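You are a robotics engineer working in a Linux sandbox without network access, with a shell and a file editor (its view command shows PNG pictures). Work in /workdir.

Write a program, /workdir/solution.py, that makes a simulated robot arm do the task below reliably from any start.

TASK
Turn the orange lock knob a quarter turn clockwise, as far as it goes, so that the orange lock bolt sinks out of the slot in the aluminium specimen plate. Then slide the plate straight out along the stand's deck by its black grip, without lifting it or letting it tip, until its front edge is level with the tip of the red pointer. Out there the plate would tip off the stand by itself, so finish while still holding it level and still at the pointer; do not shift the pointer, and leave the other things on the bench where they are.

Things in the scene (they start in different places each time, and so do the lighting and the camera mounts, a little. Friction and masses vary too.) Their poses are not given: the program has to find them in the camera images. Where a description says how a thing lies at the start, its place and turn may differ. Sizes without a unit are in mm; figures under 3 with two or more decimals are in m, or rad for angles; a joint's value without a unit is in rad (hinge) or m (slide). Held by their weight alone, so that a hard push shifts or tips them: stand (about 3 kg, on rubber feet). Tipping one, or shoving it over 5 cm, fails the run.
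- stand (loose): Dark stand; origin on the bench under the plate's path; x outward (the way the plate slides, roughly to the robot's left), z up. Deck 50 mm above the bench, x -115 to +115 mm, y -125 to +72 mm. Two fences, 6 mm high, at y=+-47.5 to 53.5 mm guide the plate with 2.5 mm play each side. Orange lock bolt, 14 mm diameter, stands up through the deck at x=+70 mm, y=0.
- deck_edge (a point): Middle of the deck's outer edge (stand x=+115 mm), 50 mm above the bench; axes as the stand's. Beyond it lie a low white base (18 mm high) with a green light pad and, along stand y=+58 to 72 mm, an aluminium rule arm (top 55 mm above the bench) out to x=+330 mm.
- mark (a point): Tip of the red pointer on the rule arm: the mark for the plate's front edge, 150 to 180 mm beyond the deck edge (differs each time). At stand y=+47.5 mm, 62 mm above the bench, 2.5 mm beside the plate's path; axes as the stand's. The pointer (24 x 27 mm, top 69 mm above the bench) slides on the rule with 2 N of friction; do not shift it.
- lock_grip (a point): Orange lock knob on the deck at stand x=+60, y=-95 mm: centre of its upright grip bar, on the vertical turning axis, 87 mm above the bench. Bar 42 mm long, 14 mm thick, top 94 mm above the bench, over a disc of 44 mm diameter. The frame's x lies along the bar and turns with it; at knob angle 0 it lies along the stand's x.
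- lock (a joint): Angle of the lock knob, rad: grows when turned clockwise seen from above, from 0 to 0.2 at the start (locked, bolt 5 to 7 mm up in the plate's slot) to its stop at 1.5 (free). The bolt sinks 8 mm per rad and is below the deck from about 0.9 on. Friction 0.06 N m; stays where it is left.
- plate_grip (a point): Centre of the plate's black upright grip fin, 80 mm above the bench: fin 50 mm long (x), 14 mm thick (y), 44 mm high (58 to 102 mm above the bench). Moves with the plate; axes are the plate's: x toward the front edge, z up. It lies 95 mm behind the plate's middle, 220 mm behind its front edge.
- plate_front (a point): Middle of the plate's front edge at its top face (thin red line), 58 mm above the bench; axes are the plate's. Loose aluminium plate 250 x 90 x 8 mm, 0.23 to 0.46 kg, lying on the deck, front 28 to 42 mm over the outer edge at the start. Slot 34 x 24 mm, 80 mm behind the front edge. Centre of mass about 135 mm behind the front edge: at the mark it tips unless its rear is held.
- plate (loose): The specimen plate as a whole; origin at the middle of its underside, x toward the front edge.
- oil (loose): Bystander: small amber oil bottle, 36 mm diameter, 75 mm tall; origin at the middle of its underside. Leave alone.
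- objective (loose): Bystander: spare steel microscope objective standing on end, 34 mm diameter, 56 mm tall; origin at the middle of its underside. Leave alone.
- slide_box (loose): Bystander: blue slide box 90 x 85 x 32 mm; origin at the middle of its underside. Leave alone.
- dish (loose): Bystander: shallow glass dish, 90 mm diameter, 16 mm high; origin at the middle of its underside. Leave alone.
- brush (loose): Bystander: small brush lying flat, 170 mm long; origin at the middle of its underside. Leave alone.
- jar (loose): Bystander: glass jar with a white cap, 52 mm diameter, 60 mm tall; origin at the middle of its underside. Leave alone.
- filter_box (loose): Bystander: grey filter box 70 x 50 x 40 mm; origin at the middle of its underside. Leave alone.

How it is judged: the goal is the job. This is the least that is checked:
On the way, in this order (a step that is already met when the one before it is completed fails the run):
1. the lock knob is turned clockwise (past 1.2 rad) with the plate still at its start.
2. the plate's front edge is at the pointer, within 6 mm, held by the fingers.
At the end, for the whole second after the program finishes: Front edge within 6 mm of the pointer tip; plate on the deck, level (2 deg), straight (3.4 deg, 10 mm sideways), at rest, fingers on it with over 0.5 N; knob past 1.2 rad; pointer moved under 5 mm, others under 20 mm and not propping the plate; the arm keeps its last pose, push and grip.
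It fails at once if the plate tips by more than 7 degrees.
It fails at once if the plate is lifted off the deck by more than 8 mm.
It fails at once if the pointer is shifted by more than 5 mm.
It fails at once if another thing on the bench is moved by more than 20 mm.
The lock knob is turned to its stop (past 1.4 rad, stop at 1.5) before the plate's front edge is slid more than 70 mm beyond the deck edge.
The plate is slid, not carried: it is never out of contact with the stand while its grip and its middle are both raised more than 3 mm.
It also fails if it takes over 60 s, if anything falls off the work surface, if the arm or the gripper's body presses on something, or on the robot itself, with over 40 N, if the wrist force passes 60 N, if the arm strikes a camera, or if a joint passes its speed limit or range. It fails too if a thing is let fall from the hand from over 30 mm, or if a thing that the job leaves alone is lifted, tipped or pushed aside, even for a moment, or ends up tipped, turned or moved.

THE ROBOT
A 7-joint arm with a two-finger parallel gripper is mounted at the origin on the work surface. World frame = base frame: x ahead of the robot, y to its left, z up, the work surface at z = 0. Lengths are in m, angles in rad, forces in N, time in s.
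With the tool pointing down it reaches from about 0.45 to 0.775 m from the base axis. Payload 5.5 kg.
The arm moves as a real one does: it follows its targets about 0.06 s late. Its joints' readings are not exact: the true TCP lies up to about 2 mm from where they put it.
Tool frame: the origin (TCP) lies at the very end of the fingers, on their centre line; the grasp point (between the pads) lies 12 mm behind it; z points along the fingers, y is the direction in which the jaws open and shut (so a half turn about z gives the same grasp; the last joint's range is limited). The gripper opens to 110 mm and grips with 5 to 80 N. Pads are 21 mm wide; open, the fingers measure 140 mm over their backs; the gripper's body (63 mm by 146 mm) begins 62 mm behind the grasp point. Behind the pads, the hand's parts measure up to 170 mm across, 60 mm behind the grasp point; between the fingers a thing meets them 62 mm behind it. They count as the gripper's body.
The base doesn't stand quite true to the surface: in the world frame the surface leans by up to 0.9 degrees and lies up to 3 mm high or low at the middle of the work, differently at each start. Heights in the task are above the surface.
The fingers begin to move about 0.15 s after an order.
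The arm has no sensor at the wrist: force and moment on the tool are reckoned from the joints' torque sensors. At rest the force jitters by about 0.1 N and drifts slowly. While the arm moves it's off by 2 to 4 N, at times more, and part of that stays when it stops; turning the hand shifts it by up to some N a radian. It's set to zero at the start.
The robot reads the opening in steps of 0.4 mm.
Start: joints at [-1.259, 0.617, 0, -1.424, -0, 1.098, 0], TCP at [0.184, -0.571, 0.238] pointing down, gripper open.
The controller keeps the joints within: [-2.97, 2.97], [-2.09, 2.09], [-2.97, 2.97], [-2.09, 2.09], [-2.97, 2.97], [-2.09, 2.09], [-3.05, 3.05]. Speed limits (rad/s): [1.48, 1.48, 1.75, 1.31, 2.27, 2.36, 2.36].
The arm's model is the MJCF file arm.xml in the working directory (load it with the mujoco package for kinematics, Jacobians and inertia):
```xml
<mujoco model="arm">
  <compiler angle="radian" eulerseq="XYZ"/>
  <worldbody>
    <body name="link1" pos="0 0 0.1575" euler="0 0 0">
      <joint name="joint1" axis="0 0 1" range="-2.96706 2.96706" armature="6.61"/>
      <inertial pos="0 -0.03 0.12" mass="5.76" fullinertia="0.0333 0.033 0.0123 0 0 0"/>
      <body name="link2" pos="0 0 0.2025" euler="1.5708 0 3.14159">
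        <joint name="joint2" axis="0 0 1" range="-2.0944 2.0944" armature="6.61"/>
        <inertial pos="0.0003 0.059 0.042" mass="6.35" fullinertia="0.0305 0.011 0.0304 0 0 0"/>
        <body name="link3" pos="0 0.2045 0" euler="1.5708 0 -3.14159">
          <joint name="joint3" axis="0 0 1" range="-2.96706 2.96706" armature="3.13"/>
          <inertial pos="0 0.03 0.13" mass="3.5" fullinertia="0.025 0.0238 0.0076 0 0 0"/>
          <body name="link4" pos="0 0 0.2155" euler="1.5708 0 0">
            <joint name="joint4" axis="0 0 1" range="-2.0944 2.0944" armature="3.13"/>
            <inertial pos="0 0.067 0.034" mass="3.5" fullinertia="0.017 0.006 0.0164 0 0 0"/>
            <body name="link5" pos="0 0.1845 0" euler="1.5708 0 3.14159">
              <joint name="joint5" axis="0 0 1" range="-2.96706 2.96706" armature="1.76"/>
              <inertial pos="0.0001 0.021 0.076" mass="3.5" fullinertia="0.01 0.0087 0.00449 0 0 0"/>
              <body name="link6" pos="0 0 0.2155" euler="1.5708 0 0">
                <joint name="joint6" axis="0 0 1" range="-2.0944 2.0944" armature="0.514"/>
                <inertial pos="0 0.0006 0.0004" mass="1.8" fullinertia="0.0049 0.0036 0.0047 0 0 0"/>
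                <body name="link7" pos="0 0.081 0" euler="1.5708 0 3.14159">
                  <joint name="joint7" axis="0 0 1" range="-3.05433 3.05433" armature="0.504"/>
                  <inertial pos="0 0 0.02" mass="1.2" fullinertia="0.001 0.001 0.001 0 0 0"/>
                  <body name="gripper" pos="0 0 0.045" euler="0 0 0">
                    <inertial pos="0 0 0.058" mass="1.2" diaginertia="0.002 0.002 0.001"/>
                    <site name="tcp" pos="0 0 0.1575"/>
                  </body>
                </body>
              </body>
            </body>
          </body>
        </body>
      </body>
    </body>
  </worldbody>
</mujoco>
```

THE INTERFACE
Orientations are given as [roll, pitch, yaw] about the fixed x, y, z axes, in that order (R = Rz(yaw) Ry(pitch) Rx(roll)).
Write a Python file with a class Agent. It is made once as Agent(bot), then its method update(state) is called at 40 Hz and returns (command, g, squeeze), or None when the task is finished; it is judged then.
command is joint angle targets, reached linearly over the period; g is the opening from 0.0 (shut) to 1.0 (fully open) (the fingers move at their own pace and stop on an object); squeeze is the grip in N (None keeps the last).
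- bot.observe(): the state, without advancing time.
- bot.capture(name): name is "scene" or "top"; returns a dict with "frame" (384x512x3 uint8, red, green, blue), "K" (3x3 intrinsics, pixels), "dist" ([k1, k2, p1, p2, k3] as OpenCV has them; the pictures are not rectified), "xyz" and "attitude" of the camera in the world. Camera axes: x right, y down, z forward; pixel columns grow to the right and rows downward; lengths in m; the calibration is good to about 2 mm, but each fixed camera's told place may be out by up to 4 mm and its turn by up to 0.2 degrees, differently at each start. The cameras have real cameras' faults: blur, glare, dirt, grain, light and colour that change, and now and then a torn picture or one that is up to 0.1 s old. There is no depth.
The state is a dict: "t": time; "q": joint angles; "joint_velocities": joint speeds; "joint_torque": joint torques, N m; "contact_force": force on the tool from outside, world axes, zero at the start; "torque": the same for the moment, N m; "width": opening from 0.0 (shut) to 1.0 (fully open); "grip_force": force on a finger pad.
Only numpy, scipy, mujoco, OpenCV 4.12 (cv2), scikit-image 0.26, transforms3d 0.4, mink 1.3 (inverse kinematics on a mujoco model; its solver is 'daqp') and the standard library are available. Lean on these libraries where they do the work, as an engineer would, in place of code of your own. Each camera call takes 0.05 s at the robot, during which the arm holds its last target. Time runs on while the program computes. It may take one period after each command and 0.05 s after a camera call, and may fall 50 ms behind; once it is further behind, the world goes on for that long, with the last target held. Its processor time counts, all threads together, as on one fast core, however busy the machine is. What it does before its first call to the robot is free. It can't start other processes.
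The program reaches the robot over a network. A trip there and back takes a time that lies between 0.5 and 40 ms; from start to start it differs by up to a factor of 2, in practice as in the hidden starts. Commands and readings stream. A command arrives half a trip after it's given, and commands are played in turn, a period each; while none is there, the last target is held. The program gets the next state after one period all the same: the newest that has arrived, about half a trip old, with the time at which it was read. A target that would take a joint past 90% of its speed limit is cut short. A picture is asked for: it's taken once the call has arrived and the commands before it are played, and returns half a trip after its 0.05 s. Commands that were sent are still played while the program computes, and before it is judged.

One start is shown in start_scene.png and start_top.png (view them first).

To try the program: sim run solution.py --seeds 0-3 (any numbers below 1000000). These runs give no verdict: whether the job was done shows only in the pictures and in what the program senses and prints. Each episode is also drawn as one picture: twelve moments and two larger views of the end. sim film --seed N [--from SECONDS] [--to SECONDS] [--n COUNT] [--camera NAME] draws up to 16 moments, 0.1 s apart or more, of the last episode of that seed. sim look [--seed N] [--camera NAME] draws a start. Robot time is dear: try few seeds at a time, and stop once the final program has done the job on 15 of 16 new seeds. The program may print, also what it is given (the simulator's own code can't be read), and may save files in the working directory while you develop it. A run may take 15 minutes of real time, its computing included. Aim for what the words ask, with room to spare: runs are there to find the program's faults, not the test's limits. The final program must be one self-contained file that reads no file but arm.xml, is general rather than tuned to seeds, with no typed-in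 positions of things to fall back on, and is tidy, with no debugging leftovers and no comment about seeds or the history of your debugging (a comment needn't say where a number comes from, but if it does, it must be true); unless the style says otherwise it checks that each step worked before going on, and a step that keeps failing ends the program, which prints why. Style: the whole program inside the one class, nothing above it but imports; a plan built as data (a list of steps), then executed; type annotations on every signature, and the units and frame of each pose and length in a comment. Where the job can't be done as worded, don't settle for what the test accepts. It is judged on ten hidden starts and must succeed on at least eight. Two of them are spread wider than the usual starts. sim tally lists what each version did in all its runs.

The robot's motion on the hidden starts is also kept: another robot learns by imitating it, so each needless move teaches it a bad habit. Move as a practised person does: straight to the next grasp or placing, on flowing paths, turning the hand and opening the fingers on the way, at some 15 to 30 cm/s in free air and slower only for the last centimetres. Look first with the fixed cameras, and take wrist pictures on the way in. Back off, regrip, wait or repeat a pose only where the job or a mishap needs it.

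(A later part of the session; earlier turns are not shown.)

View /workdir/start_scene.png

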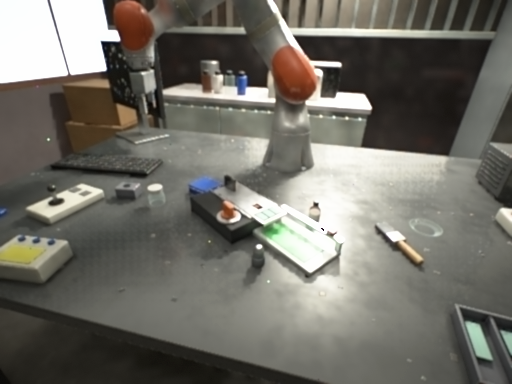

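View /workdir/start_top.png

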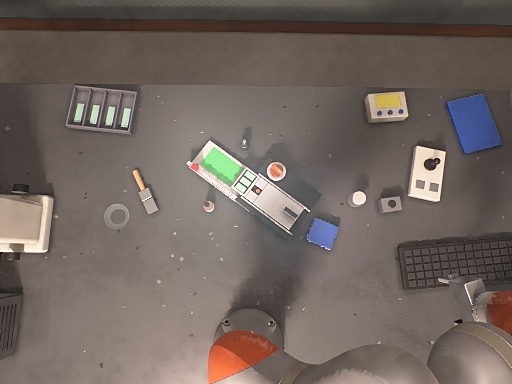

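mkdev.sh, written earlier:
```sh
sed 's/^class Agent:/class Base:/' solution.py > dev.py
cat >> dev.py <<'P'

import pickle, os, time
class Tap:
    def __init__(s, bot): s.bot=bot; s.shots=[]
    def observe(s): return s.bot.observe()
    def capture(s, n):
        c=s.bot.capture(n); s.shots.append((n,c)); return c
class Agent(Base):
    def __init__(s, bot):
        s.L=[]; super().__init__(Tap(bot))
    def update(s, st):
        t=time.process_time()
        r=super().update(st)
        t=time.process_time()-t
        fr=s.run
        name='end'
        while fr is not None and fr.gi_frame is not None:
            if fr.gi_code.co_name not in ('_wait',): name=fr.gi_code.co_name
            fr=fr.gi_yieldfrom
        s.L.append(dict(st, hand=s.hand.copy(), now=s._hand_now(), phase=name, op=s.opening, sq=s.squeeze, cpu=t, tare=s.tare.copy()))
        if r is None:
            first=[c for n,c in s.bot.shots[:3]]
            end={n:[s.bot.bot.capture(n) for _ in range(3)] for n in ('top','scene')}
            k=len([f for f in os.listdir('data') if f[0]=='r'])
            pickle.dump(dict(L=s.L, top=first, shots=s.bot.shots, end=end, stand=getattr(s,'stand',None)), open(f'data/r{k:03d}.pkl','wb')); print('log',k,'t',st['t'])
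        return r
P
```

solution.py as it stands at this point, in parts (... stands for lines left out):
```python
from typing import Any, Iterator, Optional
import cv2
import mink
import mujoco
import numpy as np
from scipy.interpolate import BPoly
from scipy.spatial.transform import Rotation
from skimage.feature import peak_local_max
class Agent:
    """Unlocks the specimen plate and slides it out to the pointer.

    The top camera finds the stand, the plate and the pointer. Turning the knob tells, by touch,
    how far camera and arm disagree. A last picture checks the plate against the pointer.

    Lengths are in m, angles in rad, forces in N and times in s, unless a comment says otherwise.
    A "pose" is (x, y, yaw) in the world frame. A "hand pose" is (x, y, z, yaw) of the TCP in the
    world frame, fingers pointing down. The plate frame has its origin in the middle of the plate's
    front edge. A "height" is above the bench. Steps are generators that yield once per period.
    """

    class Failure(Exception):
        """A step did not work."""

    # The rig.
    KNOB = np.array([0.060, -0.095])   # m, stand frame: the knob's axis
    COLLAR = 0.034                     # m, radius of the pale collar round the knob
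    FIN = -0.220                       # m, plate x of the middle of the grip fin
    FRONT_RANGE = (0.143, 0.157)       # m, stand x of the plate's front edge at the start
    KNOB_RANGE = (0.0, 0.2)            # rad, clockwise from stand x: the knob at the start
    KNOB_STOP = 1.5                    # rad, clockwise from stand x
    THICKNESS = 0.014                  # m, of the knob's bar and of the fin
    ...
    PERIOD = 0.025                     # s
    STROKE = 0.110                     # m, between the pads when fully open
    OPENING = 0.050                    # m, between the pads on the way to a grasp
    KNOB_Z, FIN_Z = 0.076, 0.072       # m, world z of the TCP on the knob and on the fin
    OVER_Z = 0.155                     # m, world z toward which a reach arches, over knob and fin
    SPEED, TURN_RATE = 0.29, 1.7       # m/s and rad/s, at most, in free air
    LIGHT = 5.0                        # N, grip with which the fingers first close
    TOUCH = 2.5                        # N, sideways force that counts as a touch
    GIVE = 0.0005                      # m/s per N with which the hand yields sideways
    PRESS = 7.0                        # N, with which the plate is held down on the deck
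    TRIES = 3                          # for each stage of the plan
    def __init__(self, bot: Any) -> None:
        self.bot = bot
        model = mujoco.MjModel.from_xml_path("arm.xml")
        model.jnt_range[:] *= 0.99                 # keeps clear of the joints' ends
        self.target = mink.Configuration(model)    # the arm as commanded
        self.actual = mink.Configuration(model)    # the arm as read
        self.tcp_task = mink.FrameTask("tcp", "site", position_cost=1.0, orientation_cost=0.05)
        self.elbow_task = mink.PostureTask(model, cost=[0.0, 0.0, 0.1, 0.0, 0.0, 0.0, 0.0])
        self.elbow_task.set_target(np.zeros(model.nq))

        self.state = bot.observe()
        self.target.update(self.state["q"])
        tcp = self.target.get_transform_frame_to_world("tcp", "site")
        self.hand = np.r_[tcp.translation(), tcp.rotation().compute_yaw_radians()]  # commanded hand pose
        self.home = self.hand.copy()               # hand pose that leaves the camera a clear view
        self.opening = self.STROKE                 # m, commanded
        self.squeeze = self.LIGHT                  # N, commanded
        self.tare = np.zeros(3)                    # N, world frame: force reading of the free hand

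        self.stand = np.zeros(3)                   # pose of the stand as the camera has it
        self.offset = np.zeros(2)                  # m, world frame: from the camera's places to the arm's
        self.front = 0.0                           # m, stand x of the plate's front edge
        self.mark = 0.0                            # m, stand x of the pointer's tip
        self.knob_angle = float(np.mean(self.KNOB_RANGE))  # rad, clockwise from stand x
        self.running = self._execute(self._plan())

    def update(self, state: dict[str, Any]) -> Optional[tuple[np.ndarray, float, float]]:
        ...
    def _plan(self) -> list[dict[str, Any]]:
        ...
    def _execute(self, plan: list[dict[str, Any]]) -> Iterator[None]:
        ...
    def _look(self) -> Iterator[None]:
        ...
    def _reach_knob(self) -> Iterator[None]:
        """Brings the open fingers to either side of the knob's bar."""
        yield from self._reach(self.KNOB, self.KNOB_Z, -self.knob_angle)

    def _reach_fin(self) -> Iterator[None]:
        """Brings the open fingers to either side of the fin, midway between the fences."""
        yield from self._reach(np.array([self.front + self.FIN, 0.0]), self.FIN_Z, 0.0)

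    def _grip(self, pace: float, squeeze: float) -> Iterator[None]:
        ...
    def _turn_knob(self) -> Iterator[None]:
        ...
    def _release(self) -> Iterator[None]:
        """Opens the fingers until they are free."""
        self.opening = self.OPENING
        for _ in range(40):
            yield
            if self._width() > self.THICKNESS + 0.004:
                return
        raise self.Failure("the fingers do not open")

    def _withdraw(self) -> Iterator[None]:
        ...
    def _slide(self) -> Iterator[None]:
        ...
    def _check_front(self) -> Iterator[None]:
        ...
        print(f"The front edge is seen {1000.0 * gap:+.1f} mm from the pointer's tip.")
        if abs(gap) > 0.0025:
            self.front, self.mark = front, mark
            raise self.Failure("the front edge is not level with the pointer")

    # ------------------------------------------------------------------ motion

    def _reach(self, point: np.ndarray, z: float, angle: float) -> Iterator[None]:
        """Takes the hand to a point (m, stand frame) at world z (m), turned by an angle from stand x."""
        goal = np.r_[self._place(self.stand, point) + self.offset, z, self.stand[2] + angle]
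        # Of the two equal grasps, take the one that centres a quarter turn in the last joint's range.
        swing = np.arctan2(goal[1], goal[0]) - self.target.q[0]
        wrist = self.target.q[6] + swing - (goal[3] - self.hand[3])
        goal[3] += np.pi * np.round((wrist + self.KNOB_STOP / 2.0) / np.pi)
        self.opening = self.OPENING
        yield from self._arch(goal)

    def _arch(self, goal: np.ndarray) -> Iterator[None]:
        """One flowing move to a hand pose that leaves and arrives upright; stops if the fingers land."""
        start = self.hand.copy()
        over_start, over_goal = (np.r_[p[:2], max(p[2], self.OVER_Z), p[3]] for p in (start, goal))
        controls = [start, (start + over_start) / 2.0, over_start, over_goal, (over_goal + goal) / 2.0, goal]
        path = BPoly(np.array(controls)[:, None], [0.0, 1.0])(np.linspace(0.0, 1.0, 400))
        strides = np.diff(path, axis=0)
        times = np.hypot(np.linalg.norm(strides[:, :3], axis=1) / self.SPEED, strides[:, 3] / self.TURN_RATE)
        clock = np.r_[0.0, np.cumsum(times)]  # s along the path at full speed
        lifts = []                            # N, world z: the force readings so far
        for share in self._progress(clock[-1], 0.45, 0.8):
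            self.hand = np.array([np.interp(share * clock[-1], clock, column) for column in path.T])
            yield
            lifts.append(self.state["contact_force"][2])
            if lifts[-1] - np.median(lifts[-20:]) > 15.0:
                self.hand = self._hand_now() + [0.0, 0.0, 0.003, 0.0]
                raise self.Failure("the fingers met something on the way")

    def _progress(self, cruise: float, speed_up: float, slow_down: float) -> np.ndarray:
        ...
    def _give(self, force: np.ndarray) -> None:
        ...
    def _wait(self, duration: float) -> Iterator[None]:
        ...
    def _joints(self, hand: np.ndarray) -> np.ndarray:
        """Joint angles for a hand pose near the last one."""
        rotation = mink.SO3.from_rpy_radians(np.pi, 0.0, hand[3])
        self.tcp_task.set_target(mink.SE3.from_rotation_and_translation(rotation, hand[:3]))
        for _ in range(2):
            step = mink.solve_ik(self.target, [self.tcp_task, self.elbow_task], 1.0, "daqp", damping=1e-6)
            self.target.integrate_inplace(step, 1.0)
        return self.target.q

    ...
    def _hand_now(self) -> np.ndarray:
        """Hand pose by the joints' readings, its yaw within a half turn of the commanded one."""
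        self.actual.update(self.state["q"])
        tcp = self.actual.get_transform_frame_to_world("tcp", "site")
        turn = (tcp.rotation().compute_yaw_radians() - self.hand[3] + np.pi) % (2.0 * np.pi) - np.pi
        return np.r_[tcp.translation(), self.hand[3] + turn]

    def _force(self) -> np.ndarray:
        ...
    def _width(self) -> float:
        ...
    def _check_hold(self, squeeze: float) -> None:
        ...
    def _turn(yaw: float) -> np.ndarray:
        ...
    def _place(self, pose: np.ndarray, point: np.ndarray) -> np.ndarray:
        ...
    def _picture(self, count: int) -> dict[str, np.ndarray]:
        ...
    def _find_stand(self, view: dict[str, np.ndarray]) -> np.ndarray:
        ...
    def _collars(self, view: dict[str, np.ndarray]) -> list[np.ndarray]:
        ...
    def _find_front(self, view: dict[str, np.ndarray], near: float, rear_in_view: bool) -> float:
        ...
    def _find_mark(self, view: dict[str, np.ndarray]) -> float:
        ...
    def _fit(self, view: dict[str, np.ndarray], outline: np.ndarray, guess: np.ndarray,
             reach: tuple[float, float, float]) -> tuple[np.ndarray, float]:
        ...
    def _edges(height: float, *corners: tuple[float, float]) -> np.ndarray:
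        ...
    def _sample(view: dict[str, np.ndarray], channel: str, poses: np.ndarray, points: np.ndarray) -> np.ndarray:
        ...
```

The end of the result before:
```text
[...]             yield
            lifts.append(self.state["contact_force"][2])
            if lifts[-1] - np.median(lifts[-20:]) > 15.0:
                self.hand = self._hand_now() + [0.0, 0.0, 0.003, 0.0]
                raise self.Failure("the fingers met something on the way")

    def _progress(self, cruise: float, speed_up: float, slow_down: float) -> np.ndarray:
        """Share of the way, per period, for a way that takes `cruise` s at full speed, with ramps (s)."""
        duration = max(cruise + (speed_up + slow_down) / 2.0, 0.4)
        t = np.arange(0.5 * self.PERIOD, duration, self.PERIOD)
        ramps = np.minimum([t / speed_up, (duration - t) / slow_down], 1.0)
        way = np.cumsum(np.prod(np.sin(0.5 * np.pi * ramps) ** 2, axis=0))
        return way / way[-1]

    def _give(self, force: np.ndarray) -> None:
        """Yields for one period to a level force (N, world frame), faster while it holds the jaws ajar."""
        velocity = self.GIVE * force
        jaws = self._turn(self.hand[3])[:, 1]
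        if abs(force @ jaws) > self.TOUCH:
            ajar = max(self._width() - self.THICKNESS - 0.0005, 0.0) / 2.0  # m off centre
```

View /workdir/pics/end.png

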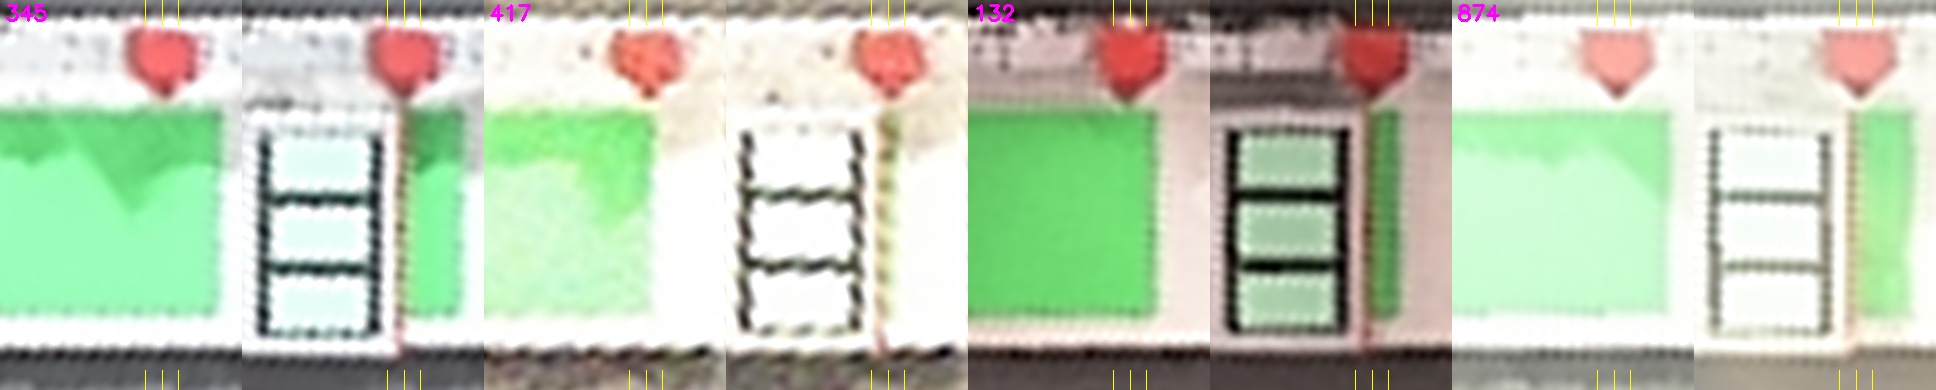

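```bash
cd /workdir; python - <<'E'
s=open('solution.py').read()
def rep(a,b):
    global s
    assert a in s,a
    s=s.replace(a,b)
rep('''A "hand pose" is (x, y, z, yaw) of the TCP in the
    world frame, fingers pointing down. The plate frame has its origin in the middle of the plate's
    front edge. A "height" is above the bench. Steps are generators that yield once per period.''','''A "hand pose" is (x, y, z, yaw, lean) of the TCP in
    the world frame: the fingers point down, but for a lean about the direction in which the jaws
    open. The plate frame has its origin in the middle of the plate's front edge. A "height" is
    above the bench. Steps are generators that yield once per period.''')
rep("    OPENING = ","""    SHOULDER_Z = 0.36                  # m, world z of the shoulder, on the base axis
    HAND_LENGTH = 0.2835               # m, from the wrist's centre to the TCP
    FOLDED = 0.421                     # m, from shoulder to wrist with the elbow bent almost fully
    OPENING = """)
rep("compute_yaw_radians()]  # commanded hand pose","compute_yaw_radians(), 0.0]  # commanded hand pose")
rep("self._reach(self.KNOB, self.KNOB_Z, -self.knob_angle)","self._reach(self.KNOB, self.KNOB_Z, -self.knob_angle, 0.0)")
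rep("        yield from self._reach(np.array([self.front + self.FIN, 0.0]), self.FIN_Z, 0.0)","""        fin = np.array([self.front + self.FIN, 0.0])  # m, stand frame
        yield from self._reach(fin, self.FIN_Z, 0.0, self.mark - self.front)""")
rep('''angle: float) -> Iterator[None]:
        """Takes the hand to a point (m, stand frame) at world z (m), turned by an angle from stand x."""''','''angle: float, travel: float) -> Iterator[None]:
        """Takes the hand to a point (m, stand frame) at world z (m), turned by an angle from stand x.

        The hand arrives so that it can go on from there by a travel (m) along stand x.
        """''')
rep("z, self.stand[2] + angle]","z, self.stand[2] + angle, 0.0]")
rep('''        self.opening = self.OPENING
        yield from self._arch(goal)
''','''        goal[4] = self._lean(goal, travel)
        self.opening = self.OPENING
        yield from self._arch(goal)

    def _lean(self, hand: np.ndarray, travel: float) -> float:
        """Least lean with which the elbow can follow a hand pose over a travel (m) along stand x."""
        way = hand[:2] + np.outer(np.linspace(0.0, travel, 8), self._turn(self.stand[2])[:, 0])
        leans = sorted(np.linspace(-0.5, 0.5, 51), key=abs)
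        room = []
        for lean in leans:
            wrists = way + self.HAND_LENGTH * np.sin(lean) * self._turn(hand[3])[:, 0]
            rise = hand[2] + self.HAND_LENGTH * np.cos(lean) - self.SHOULDER_Z
            room.append(min(np.hypot(np.linalg.norm(wrists, axis=1).min(), rise), self.FOLDED))
        return float(leans[np.argmax(room)])
''')
rep("self.OVER_Z), p[3]]","self.OVER_Z), p[3:]]")
rep("[0.0, 0.0, 0.003, 0.0]","[0.0, 0.0, 0.003, 0.0, 0.0]")
rep("from_rpy_radians(np.pi, 0.0, hand[3])","from_rpy_radians(np.pi, hand[4], hand[3])")
rep("self.hand[3] + turn]","self.hand[3] + turn, tcp.rotation().compute_pitch_radians()]")
open('solution.py','w').write(s)
E
python - <<'E'
import numpy as np
from solution import Agent
class B:
    def observe(s): return dict(q=np.array([-1.259,.6173,0,-1.4244,0,1.0983,0]),contact_force=np.zeros(3))
lim=np.array([1.48,1.48,1.75,1.31,2.27,2.36,2.36]); rng=np.random.default_rng(0); R=[]
for i in range(150):
    a=Agent(B()); a.stand=np.array([rng.uniform(.40,.60),rng.uniform(-.25,.08),rng.uniform(.55,1.65)]); a.front=.15; a.mark=.29; Q=[];E=[]
    def rec():
        Q.append(a._joints(a.hand).copy()); a.state['q']=Q[-1]; n=a._hand_now(); T=a.actual.get_transform_frame_to_world('tcp','site').rotation().as_matrix()
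        E.append([np.linalg.norm(n[:3]-a.hand[:3])*1000,np.degrees(abs(T[2,1]))])
    for _ in a._reach_knob(): rec()
    for _ in range(55): a.hand[3]-=.0275; rec()
    for _ in a._reach_fin(): rec()
    n=len(E)
    for _ in range(50): a.hand[:2]+=.0028*a._turn(a.stand[2])[:,0]; rec()
    r=np.linalg.norm(a._place(a.stand,np.array([-.07,0])))
    R.append(np.r_[a.stand,r,a.hand[4],np.max(E,0),np.max(E[n:],0)[1],(np.abs(np.diff(Q,axis=0))/.025/lim).max(),np.abs(Q)[:,6].max()])
R=np.array(R); np.set_printoptions(suppress=True,precision=2,linewidth=150)
print('x y yaw r_fin lean poserr rollerr roll_slide speed q7'); print(R[np.argsort(R[:,3])][:24]); print(np.abs(R).max(0))
E
sh mkdev.sh; sed 's/FOLDED = 0.421/FOLDED = 0.460/' dev.py > dev_err.py; sim run dev_err.py --seeds 11-11 | tee out.txt;  python summ.py 874; python -c "
import pickle;print(pickle.load(open('data/r874.pkl','rb'))['L'][-1]['hand'])"; cp $(awk '/drawn/{print $5}' out.txt) pics/k.png
```

View /workdir/pics/k.png

```text
x y yaw r_fin lean poserr rollerr roll_slide speed q7
[[ 0.41 -0.01  0.57  0.35 -0.32  0.    0.    0.    0.68  0.93]
 [ 0.41  0.03  0.62  0.36 -0.28  0.    0.    0.    0.68  0.96]
 [ 0.42 -0.06  0.77  0.38 -0.24  0.    0.    0.    0.66  0.83]
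 [ 0.43 -0.01  0.86  0.38 -0.24  0.    0.    0.    0.66  0.81]
 [ 0.4  -0.13  0.64  0.39 -0.24  0.    0.    0.    0.66  0.86]
 [ 0.44  0.06  0.73  0.39 -0.16  0.    0.    0.    0.64  0.94]
 [ 0.45  0.04  0.61  0.39 -0.14  0.    0.    0.    0.64  0.99]
 [ 0.41 -0.01  1.23  0.39 -0.38  0.    0.    0.    0.64  1.1 ]
 [ 0.42 -0.12  0.55  0.39 -0.16  0.    0.    0.    0.65  0.76]
 [ 0.44 -0.03  0.76  0.39 -0.16  0.    0.    0.    0.65  0.77]
 [ 0.44  0.06  0.95  0.4  -0.14  0.    0.    0.    0.64  0.76]
 [ 0.4   0.02  1.55  0.41 -0.5   0.1   0.56  0.36  0.61  1.3 ]
 [ 0.44  0.03  1.15  0.41 -0.14  0.    0.    0.    0.65  0.95]
 [ 0.41 -0.09  1.02  0.41 -0.22  0.    0.    0.    0.65  1.09]
 [ 0.42  0.02  1.42  0.41 -0.3   0.    0.    0.    0.64  1.18]
 [ 0.44 -0.12  0.62  0.41 -0.08  0.    0.    0.    0.64  0.87]
 [ 0.44  0.03  1.17  0.41 -0.1   0.    0.    0.    0.65  1.03]
 [ 0.42 -0.1   0.98  0.41 -0.12  0.    0.    0.    0.65  1.11]
 [ 0.42 -0.03  1.26  0.41 -0.18  0.    0.    0.    0.65  1.16]
 [ 0.46  0.01  0.8   0.42 -0.04  0.    0.    0.    0.64  0.81]
 [ 0.41 -0.12  1.02  0.42 -0.1   0.    0.    0.    0.66  1.24]
 [ 0.44  0.07  1.29  0.42 -0.02  0.    0.    0.    0.67  1.23]
 [ 0.43 -0.06  1.14  0.42  0.    0.    0.    0.    0.71  1.43]
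 [ 0.48  0.05  0.6   0.42  0.    0.    0.    0.    0.62  1.02]]
[0.6  0.25 1.65 0.65 0.5  0.1  0.56 0.36 0.74 2.15]
seed 11: ran (12.53 s)
  peaks (forces smoothed over 0.04 s; joint_speed as a share of its limit): {'wrist_N': 9.41, 'joint_speed': 0.64}
  printed:
    No last look, as the plate is not to be seen; going by the arm's travel.
    Done: the plate is held at the pointer.
    log 874 t 10.8667 stand [ 0.422 -0.138  0.816] offset [ 3.6 -3.1]
seed 11 drawn, picture: /workdir/pics/film_28_11.png
1 run
874 _look:0.03s _arch:2.95s _grip:0.98s F9 _turn_knob:1.83s F6 stop1.55 w14.7 _release:0.20s _arch:1.93s _grip:0.50s F1 _slide:1.95s Fx-5 Fy-1/4 Fz5/10/7 dz-0.0 _check_front:0.03s end:0.03s q4 -1.95
     stand far end moved (mm) [-0.2  0.2]
[ 0.45914959 -0.10235654  0.07180358  3.95721765 -0.38      ]
```

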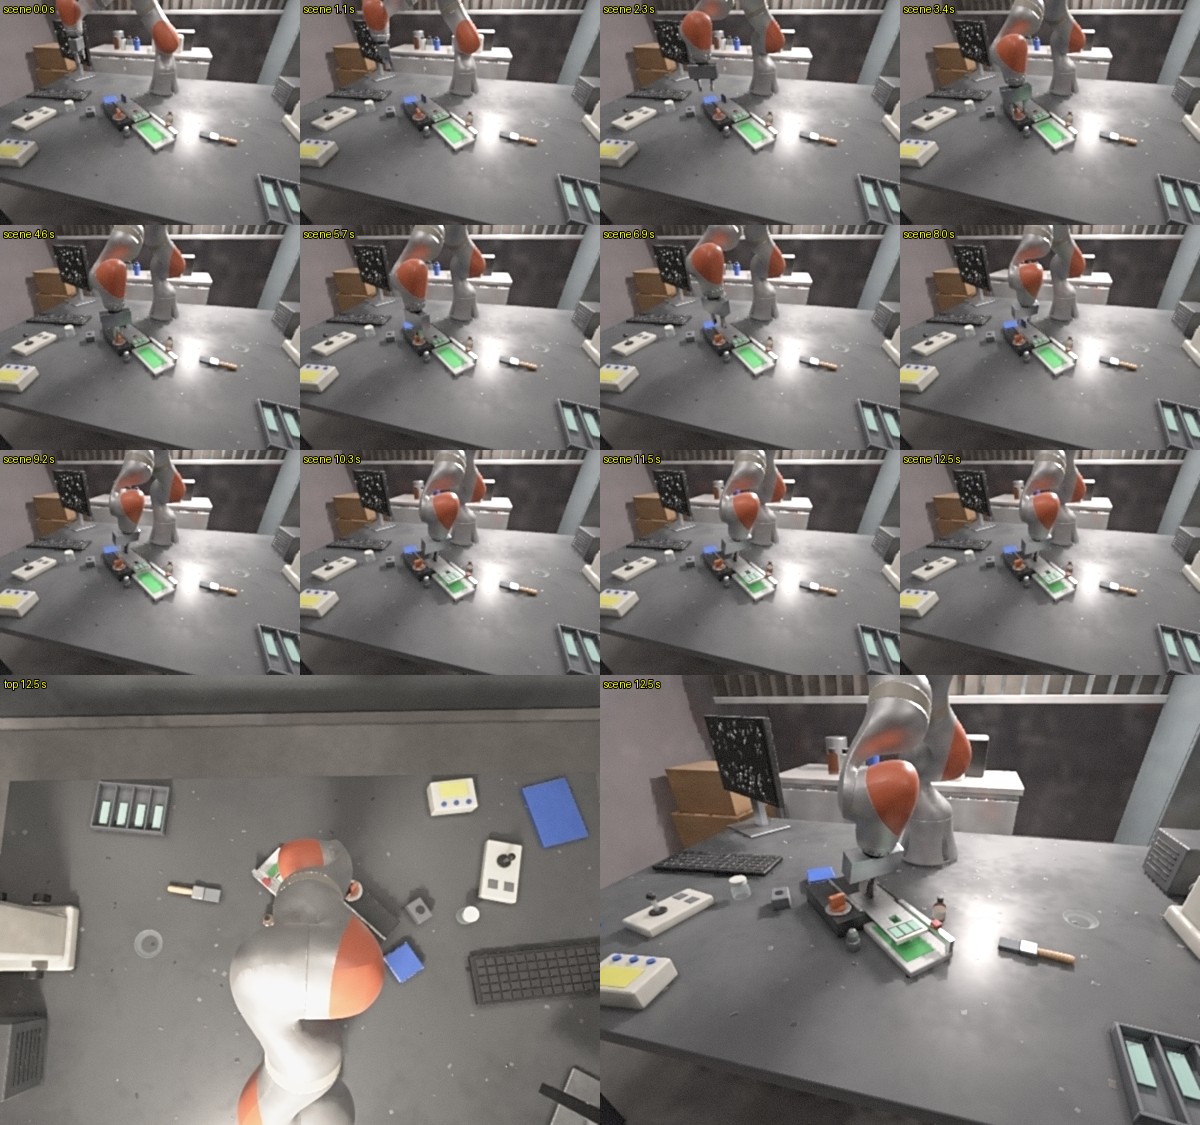

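```bash
cd /workdir; awk 'length>116' solution.py; sim run solution.py --seeds 2000-2007 | tee f1.txt | grep -v -e drawn -e printed
```

```text
seed 2000: ran (12.65 s, 0.07 s of it while the program computed)
  peaks (forces smoothed over 0.04 s; joint_speed as a share of its limit): {'wrist_N': 7.73, 'joint_speed': 0.69}
    The front edge is seen -0.4 mm from the pointer's tip.
    Done: the plate is held at the pointer.
seed 2001: ran (12.8 s, 0.07 s of it while the program computed)
  peaks (forces smoothed over 0.04 s; joint_speed as a share of its limit): {'wrist_N': 7.09, 'joint_speed': 0.71}
    The front edge is seen -1.0 mm from the pointer's tip.
    Done: the plate is held at the pointer.
seed 2002: ran (12.71 s, 0.05 s of it while the program computed)
  peaks (forces smoothed over 0.04 s; joint_speed as a share of its limit): {'wrist_N': 10.35, 'joint_speed': 0.67}
    The front edge is seen -0.9 mm from the pointer's tip.
    Done: the plate is held at the pointer.
seed 2003: ran (13.32 s, 0.07 s of it while the program computed)
  peaks (forces smoothed over 0.04 s; joint_speed as a share of its limit): {'wrist_N': 7.98, 'joint_speed': 0.7}
    The front edge is seen -1.6 mm from the pointer's tip.
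    Done: the plate is held at the pointer.
seed 2004: ran (12.88 s, 0.06 s of it while the program computed)
  peaks (forces smoothed over 0.04 s; joint_speed as a share of its limit): {'wrist_N': 7.88, 'joint_speed': 0.69}
    The front edge is seen -0.7 mm from the pointer's tip.
    Done: the plate is held at the pointer.
seed 2005: ran (12.79 s, 0.07 s of it while the program computed)
  peaks (forces smoothed over 0.04 s; joint_speed as a share of its limit): {'wrist_N': 13.92, 'joint_speed': 0.71}
    The front edge is seen -1.0 mm from the pointer's tip.
    Done: the plate is held at the pointer.
seed 2006: ran (13.08 s, 0.07 s of it while the program computed)
  peaks (forces smoothed over 0.04 s; joint_speed as a share of its limit): {'wrist_N': 9.53, 'joint_speed': 0.67}
    The front edge is seen -1.3 mm from the pointer's tip.
    Done: the plate is held at the pointer.
seed 2007: ran (12.82 s, 0.05 s of it while the program computed)
  peaks (forces smoothed over 0.04 s; joint_speed as a share of its limit): {'wrist_N': 13.01, 'joint_speed': 0.69}
    The front edge is seen -0.6 mm from the pointer's tip.
    Done: the plate is held at the pointer.
8 run
```

```bash
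cd /workdir; sim run solution.py --seeds 2008-2015 | tee f2.txt | grep -v -e drawn -e printed; python - <<'E'
import cv2,numpy as np
F=[l.split() for f in('f1.txt','f2.txt') for l in open(f) if 'drawn' in l]
for name,(x0,x1,y0,y1) in {'a':(790,1040,850,1010),'b':(170,420,800,960)}.items():
    T=[]
    for f in F:
        im=cv2.resize(cv2.imread(f[-1])[y0:y1,x0:x1],None,fx=2,fy=2,interpolation=cv2.INTER_CUBIC); cv2.putText(im,f[1],(5,22),0,.7,(255,0,255),2); T.append(im)
    cv2.imwrite(f'pics/final_{name}.png',np.vstack([np.hstack(T[i:i+4]) for i in range(0,16,4)]))
E
sim tally | tail -4
```

View /workdir/pics/final_a.png

View /workdir/pics/final_b.png

```text
seed 2008: ran (12.31 s, 0.07 s of it while the program computed)
  peaks (forces smoothed over 0.04 s; joint_speed as a share of its limit): {'wrist_N': 8.6, 'joint_speed': 0.68}
    The front edge is seen -2.0 mm from the pointer's tip.
    Done: the plate is held at the pointer.
seed 2009: ran (12.83 s, 0.07 s of it while the program computed)
  peaks (forces smoothed over 0.04 s; joint_speed as a share of its limit): {'wrist_N': 9.65, 'joint_speed': 0.68}
    The front edge is seen -0.7 mm from the pointer's tip.
    Done: the plate is held at the pointer.
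seed 2010: ran (12.89 s, 0.06 s of it while the program computed)
  peaks (forces smoothed over 0.04 s; joint_speed as a share of its limit): {'wrist_N': 11.22, 'joint_speed': 0.68}
    The front edge is seen -0.5 mm from the pointer's tip.
    Done: the plate is held at the pointer.
seed 2011: ran (12.47 s, 0.07 s of it while the program computed)
  peaks (forces smoothed over 0.04 s; joint_speed as a share of its limit): {'wrist_N': 10.85, 'joint_speed': 0.69}
    The front edge is seen -0.6 mm from the pointer's tip.
    Done: the plate is held at the pointer.
seed 2012: ran (12.56 s)
  peaks (forces smoothed over 0.04 s; joint_speed as a share of its limit): {'wrist_N': 9.36, 'joint_speed': 0.67}
    The front edge is seen -1.1 mm from the pointer's tip.
    Done: the plate is held at the pointer.
seed 2013: ran (12.92 s, 0.07 s of it while the program computed)
  peaks (forces smoothed over 0.04 s; joint_speed as a share of its limit): {'wrist_N': 11.02, 'joint_speed': 0.72}
    The front edge is seen -1.1 mm from the pointer's tip.
    Done: the plate is held at the pointer.
seed 2014: ran (12.98 s, 0.06 s of it while the program computed)
  peaks (forces smoothed over 0.04 s; joint_speed as a share of its limit): {'wrist_N': 14.91, 'joint_speed': 0.68}
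    The front edge is seen +0.1 mm from the pointer's tip.
    Done: the plate is held at the pointer.
seed 2015: ran (12.87 s, 0.07 s of it while the program computed)
  peaks (forces smoothed over 0.04 s; joint_speed as a share of its limit): {'wrist_N': 8.89, 'joint_speed': 0.7}
    The front edge is seen -1.5 mm from the pointer's tip.
    Done: the plate is held at the pointer.
8 run
version 10, dev.py: 4 runs, on seeds 6-9; peak wrist force 14 N, highest fall 0 mm, largest shift of a thing to be left alone 0 mm
version 11, dev.py: 4 runs, on seeds 5,9-11; peak wrist force 14 N, highest fall 0 mm, largest shift of a thing to be left alone 0 mm
version 12, dev_err.py: 1 runs, on seeds 11; peak wrist force 9 N, highest fall 0 mm, largest shift of a thing to be left alone 0 mm
version 13, solution.py as it stands: 16 runs, on seeds 2000-2015; peak wrist force 15 N, highest fall 0 mm, largest shift of a thing to be left alone 1 mm
```

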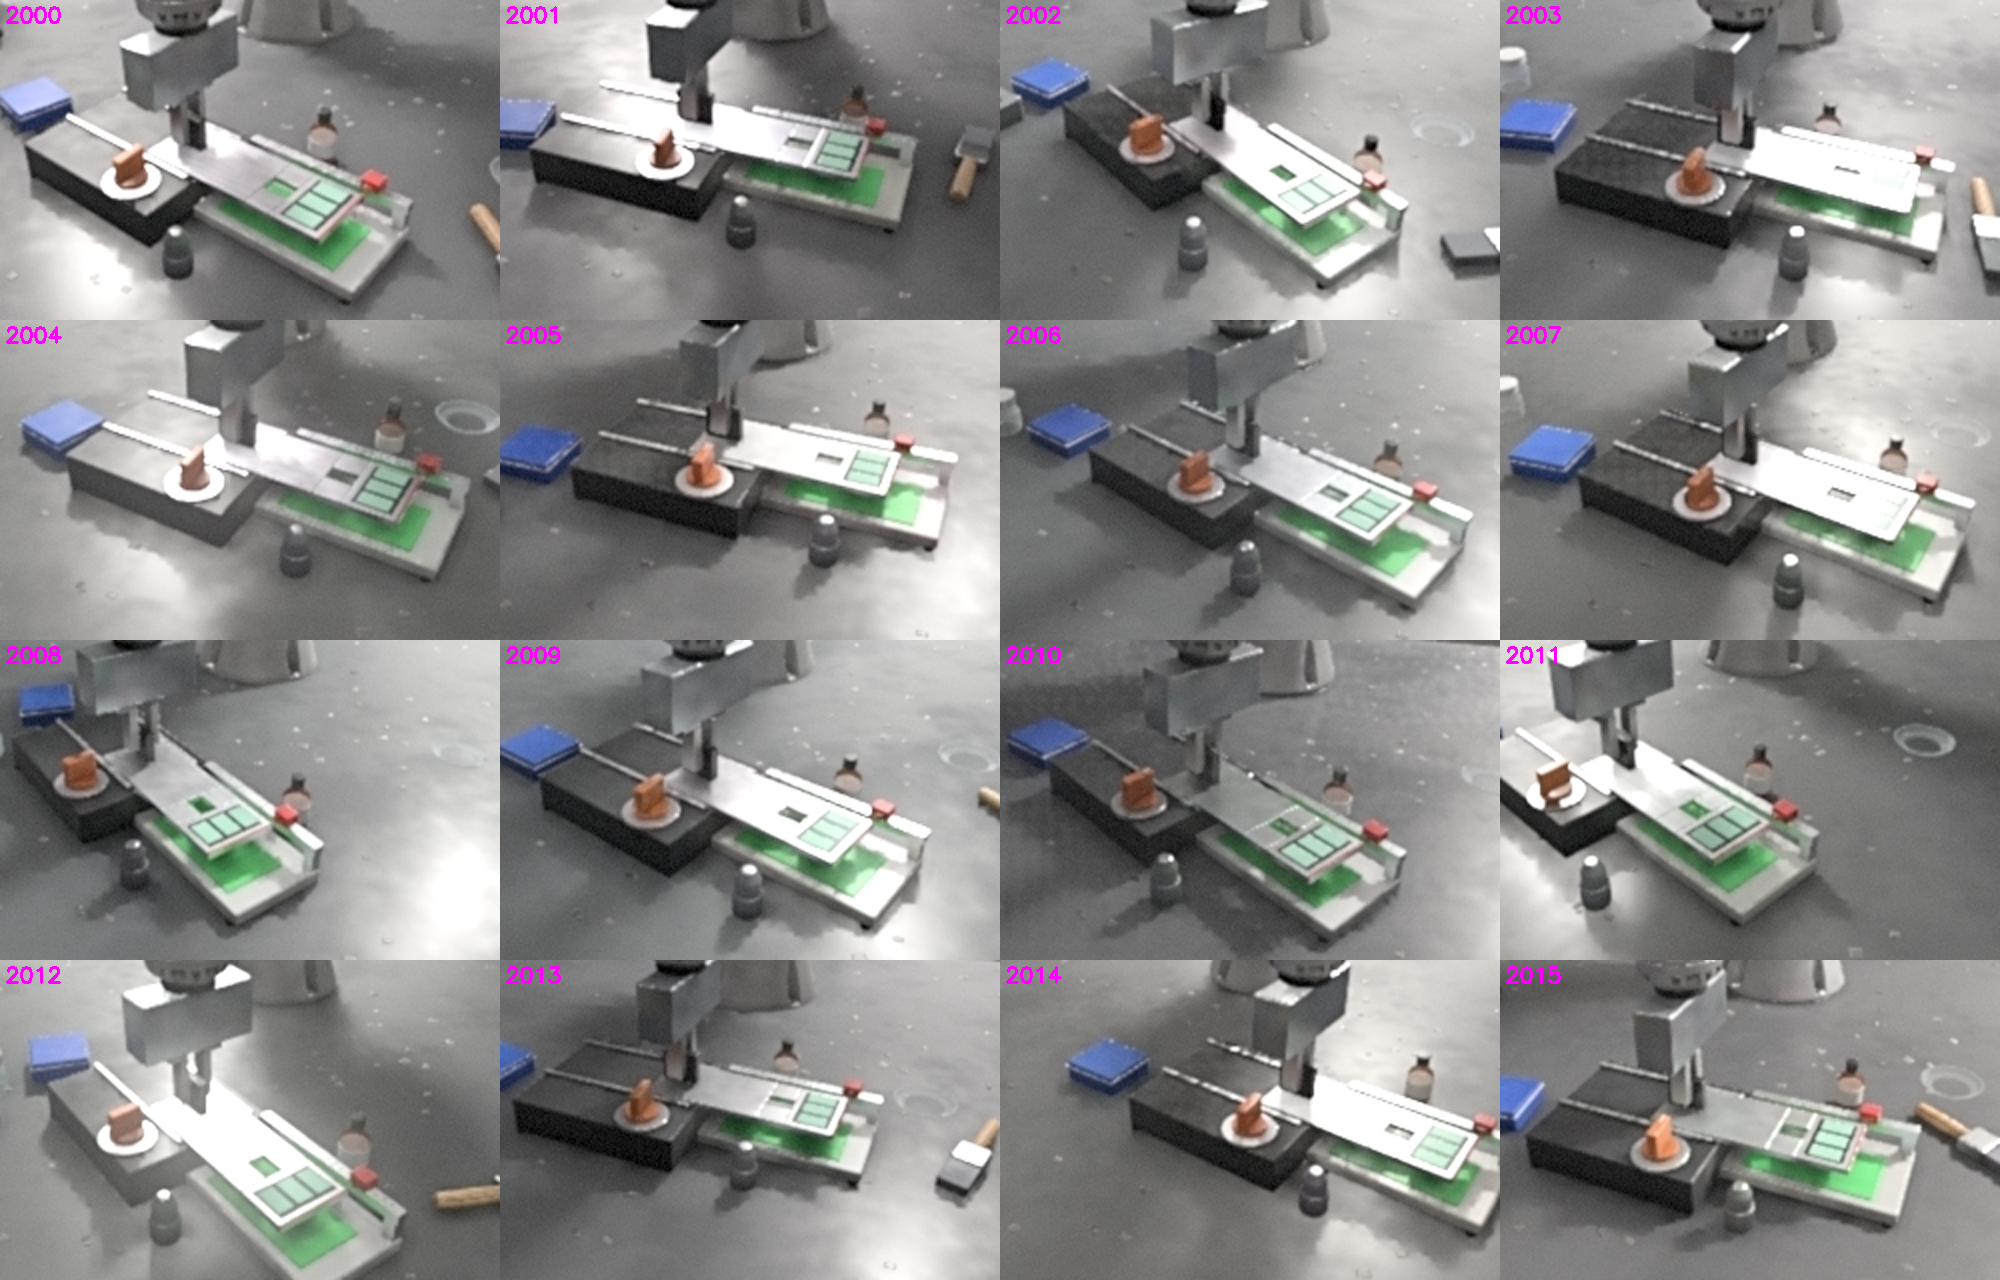

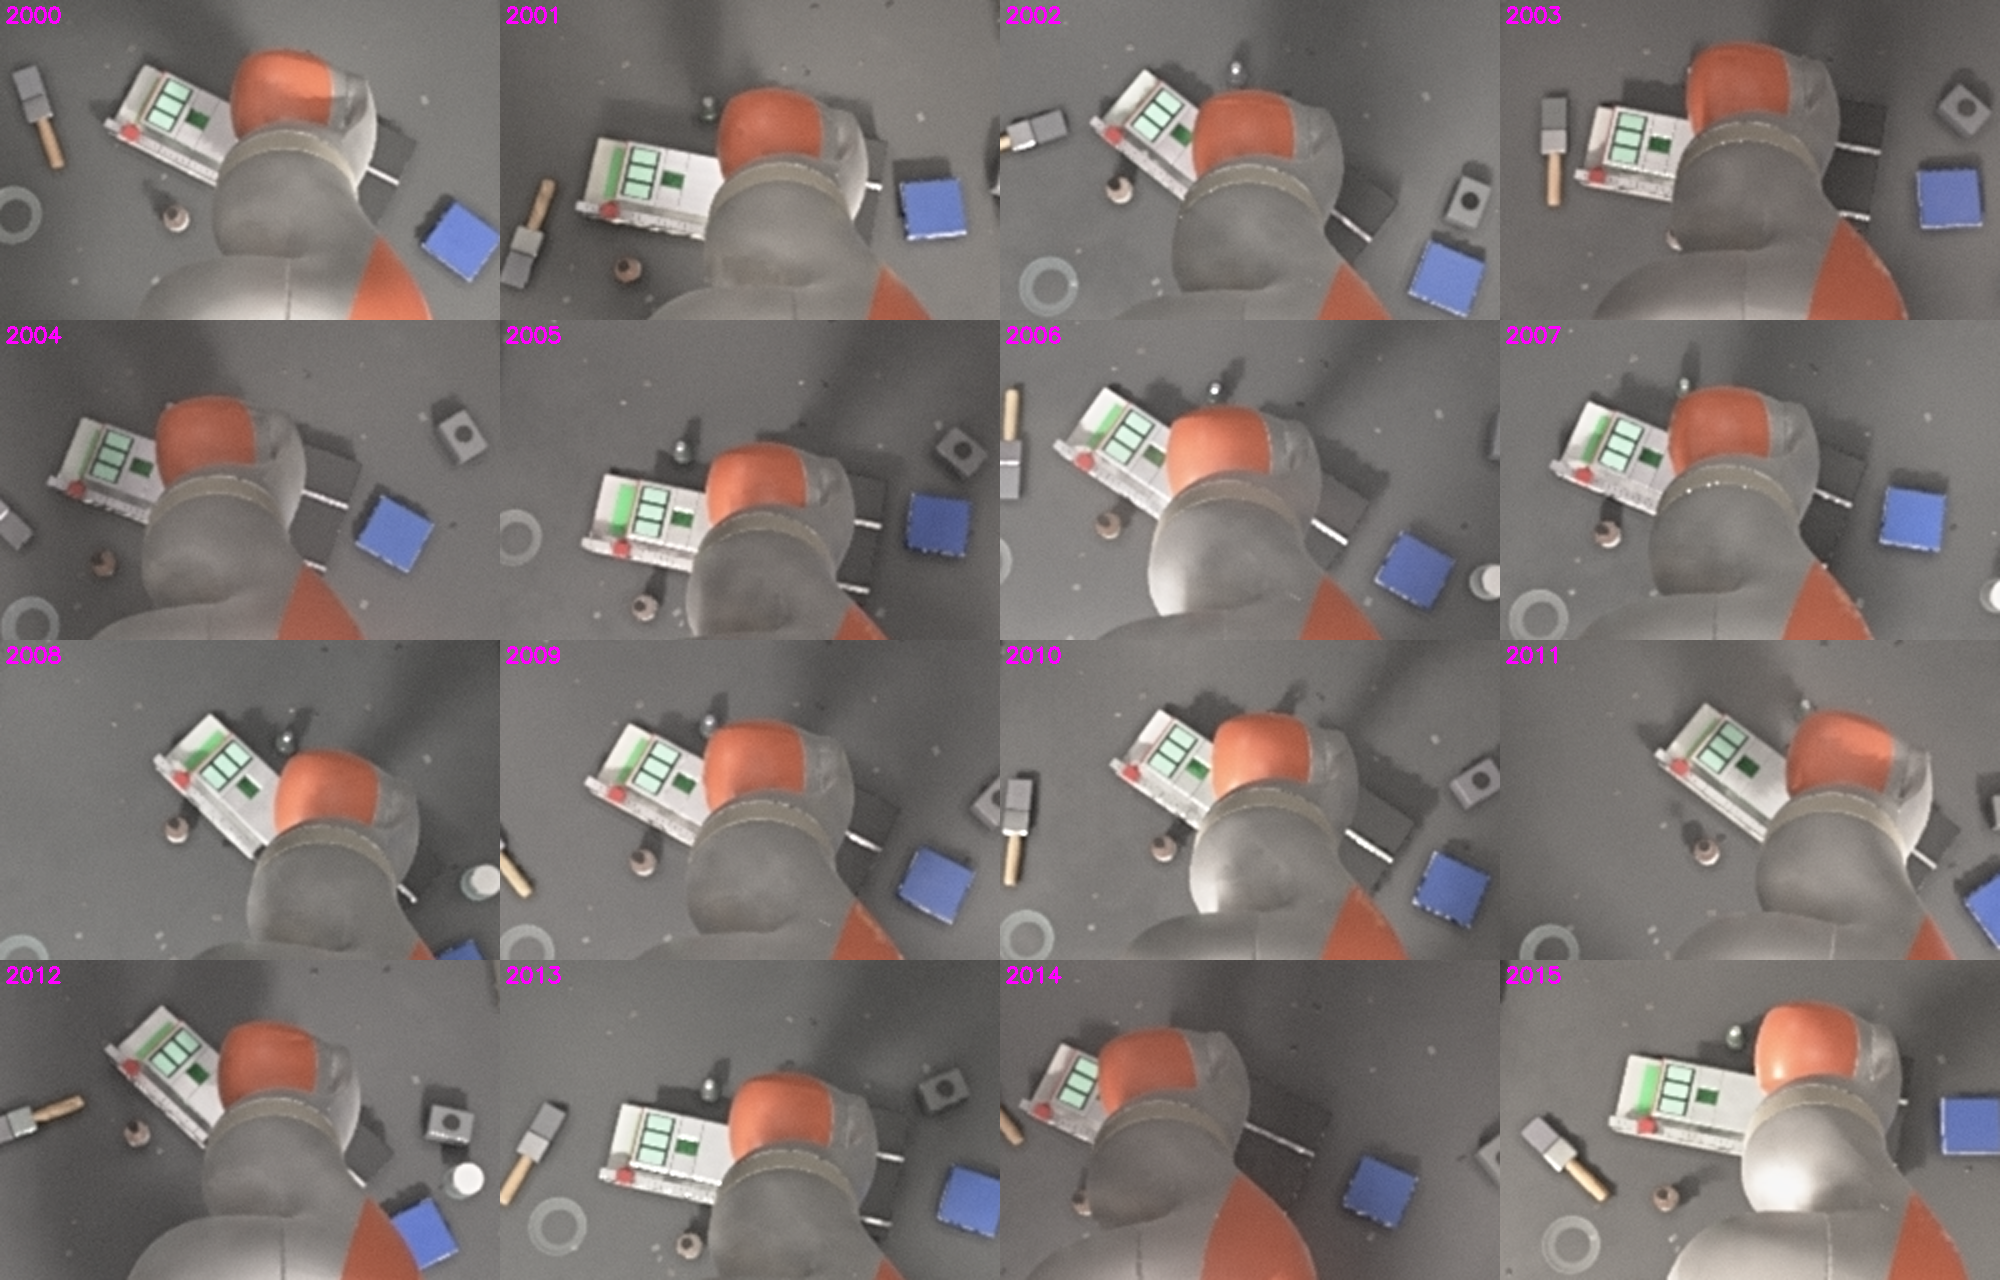

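```bash
cd /workdir; sim tally; grep -n -i -E "dbg|seed|debug" solution.py; wc -l solution.py
```

```text
versions 1-1: 4 runs
version 2, dev.py: 1 runs, on seeds 0; peak wrist force 10 N, highest fall 0 mm, largest shift of a thing to be left alone 1 mm
version 3, dev.py: 4 runs, on seeds 1-4; peak wrist force 0 N, highest fall 0 mm, largest shift of a thing to be left alone 0 mm
version 4, dev.py: 4 runs, on seeds 1-4; peak wrist force 15 N, highest fall 0 mm, largest shift of a thing to be left alone 4 mm
version 5, dev.py: 1 runs, on seeds 1; peak wrist force 11 N, highest fall 0 mm, largest shift of a thing to be left alone 4 mm
version 6, dev_err.py: 2 runs, on seeds 1-2; peak wrist force 14 N, highest fall 0 mm, largest shift of a thing to be left alone 1 mm
version 7, dev.py: 1 runs, on seeds 1; peak wrist force 11 N, highest fall 0 mm, largest shift of a thing to be left alone 0 mm
version 8, dev_err.py: 1 runs, on seeds 1; peak wrist force 11 N, highest fall 0 mm, largest shift of a thing to be left alone 1 mm
version 9, dev_err.py: 1 runs, on seeds 5; peak wrist force 13 N, highest fall 0 mm, largest shift of a thing to be left alone 0 mm
version 10, dev.py: 4 runs, on seeds 6-9; peak wrist force 14 N, highest fall 0 mm, largest shift of a thing to be left alone 0 mm
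version 11, dev.py: 4 runs, on seeds 5,9-11; peak wrist force 14 N, highest fall 0 mm, largest shift of a thing to be left alone 0 mm
version 12, dev_err.py: 1 runs, on seeds 11; peak wrist force 9 N, highest fall 0 mm, largest shift of a thing to be left alone 0 mm
version 13, solution.py as it stands: 16 runs, on seeds 2000-2015; peak wrist force 15 N, highest fall 0 mm, largest shift of a thing to be left alone 1 mm
473 solution.py
```

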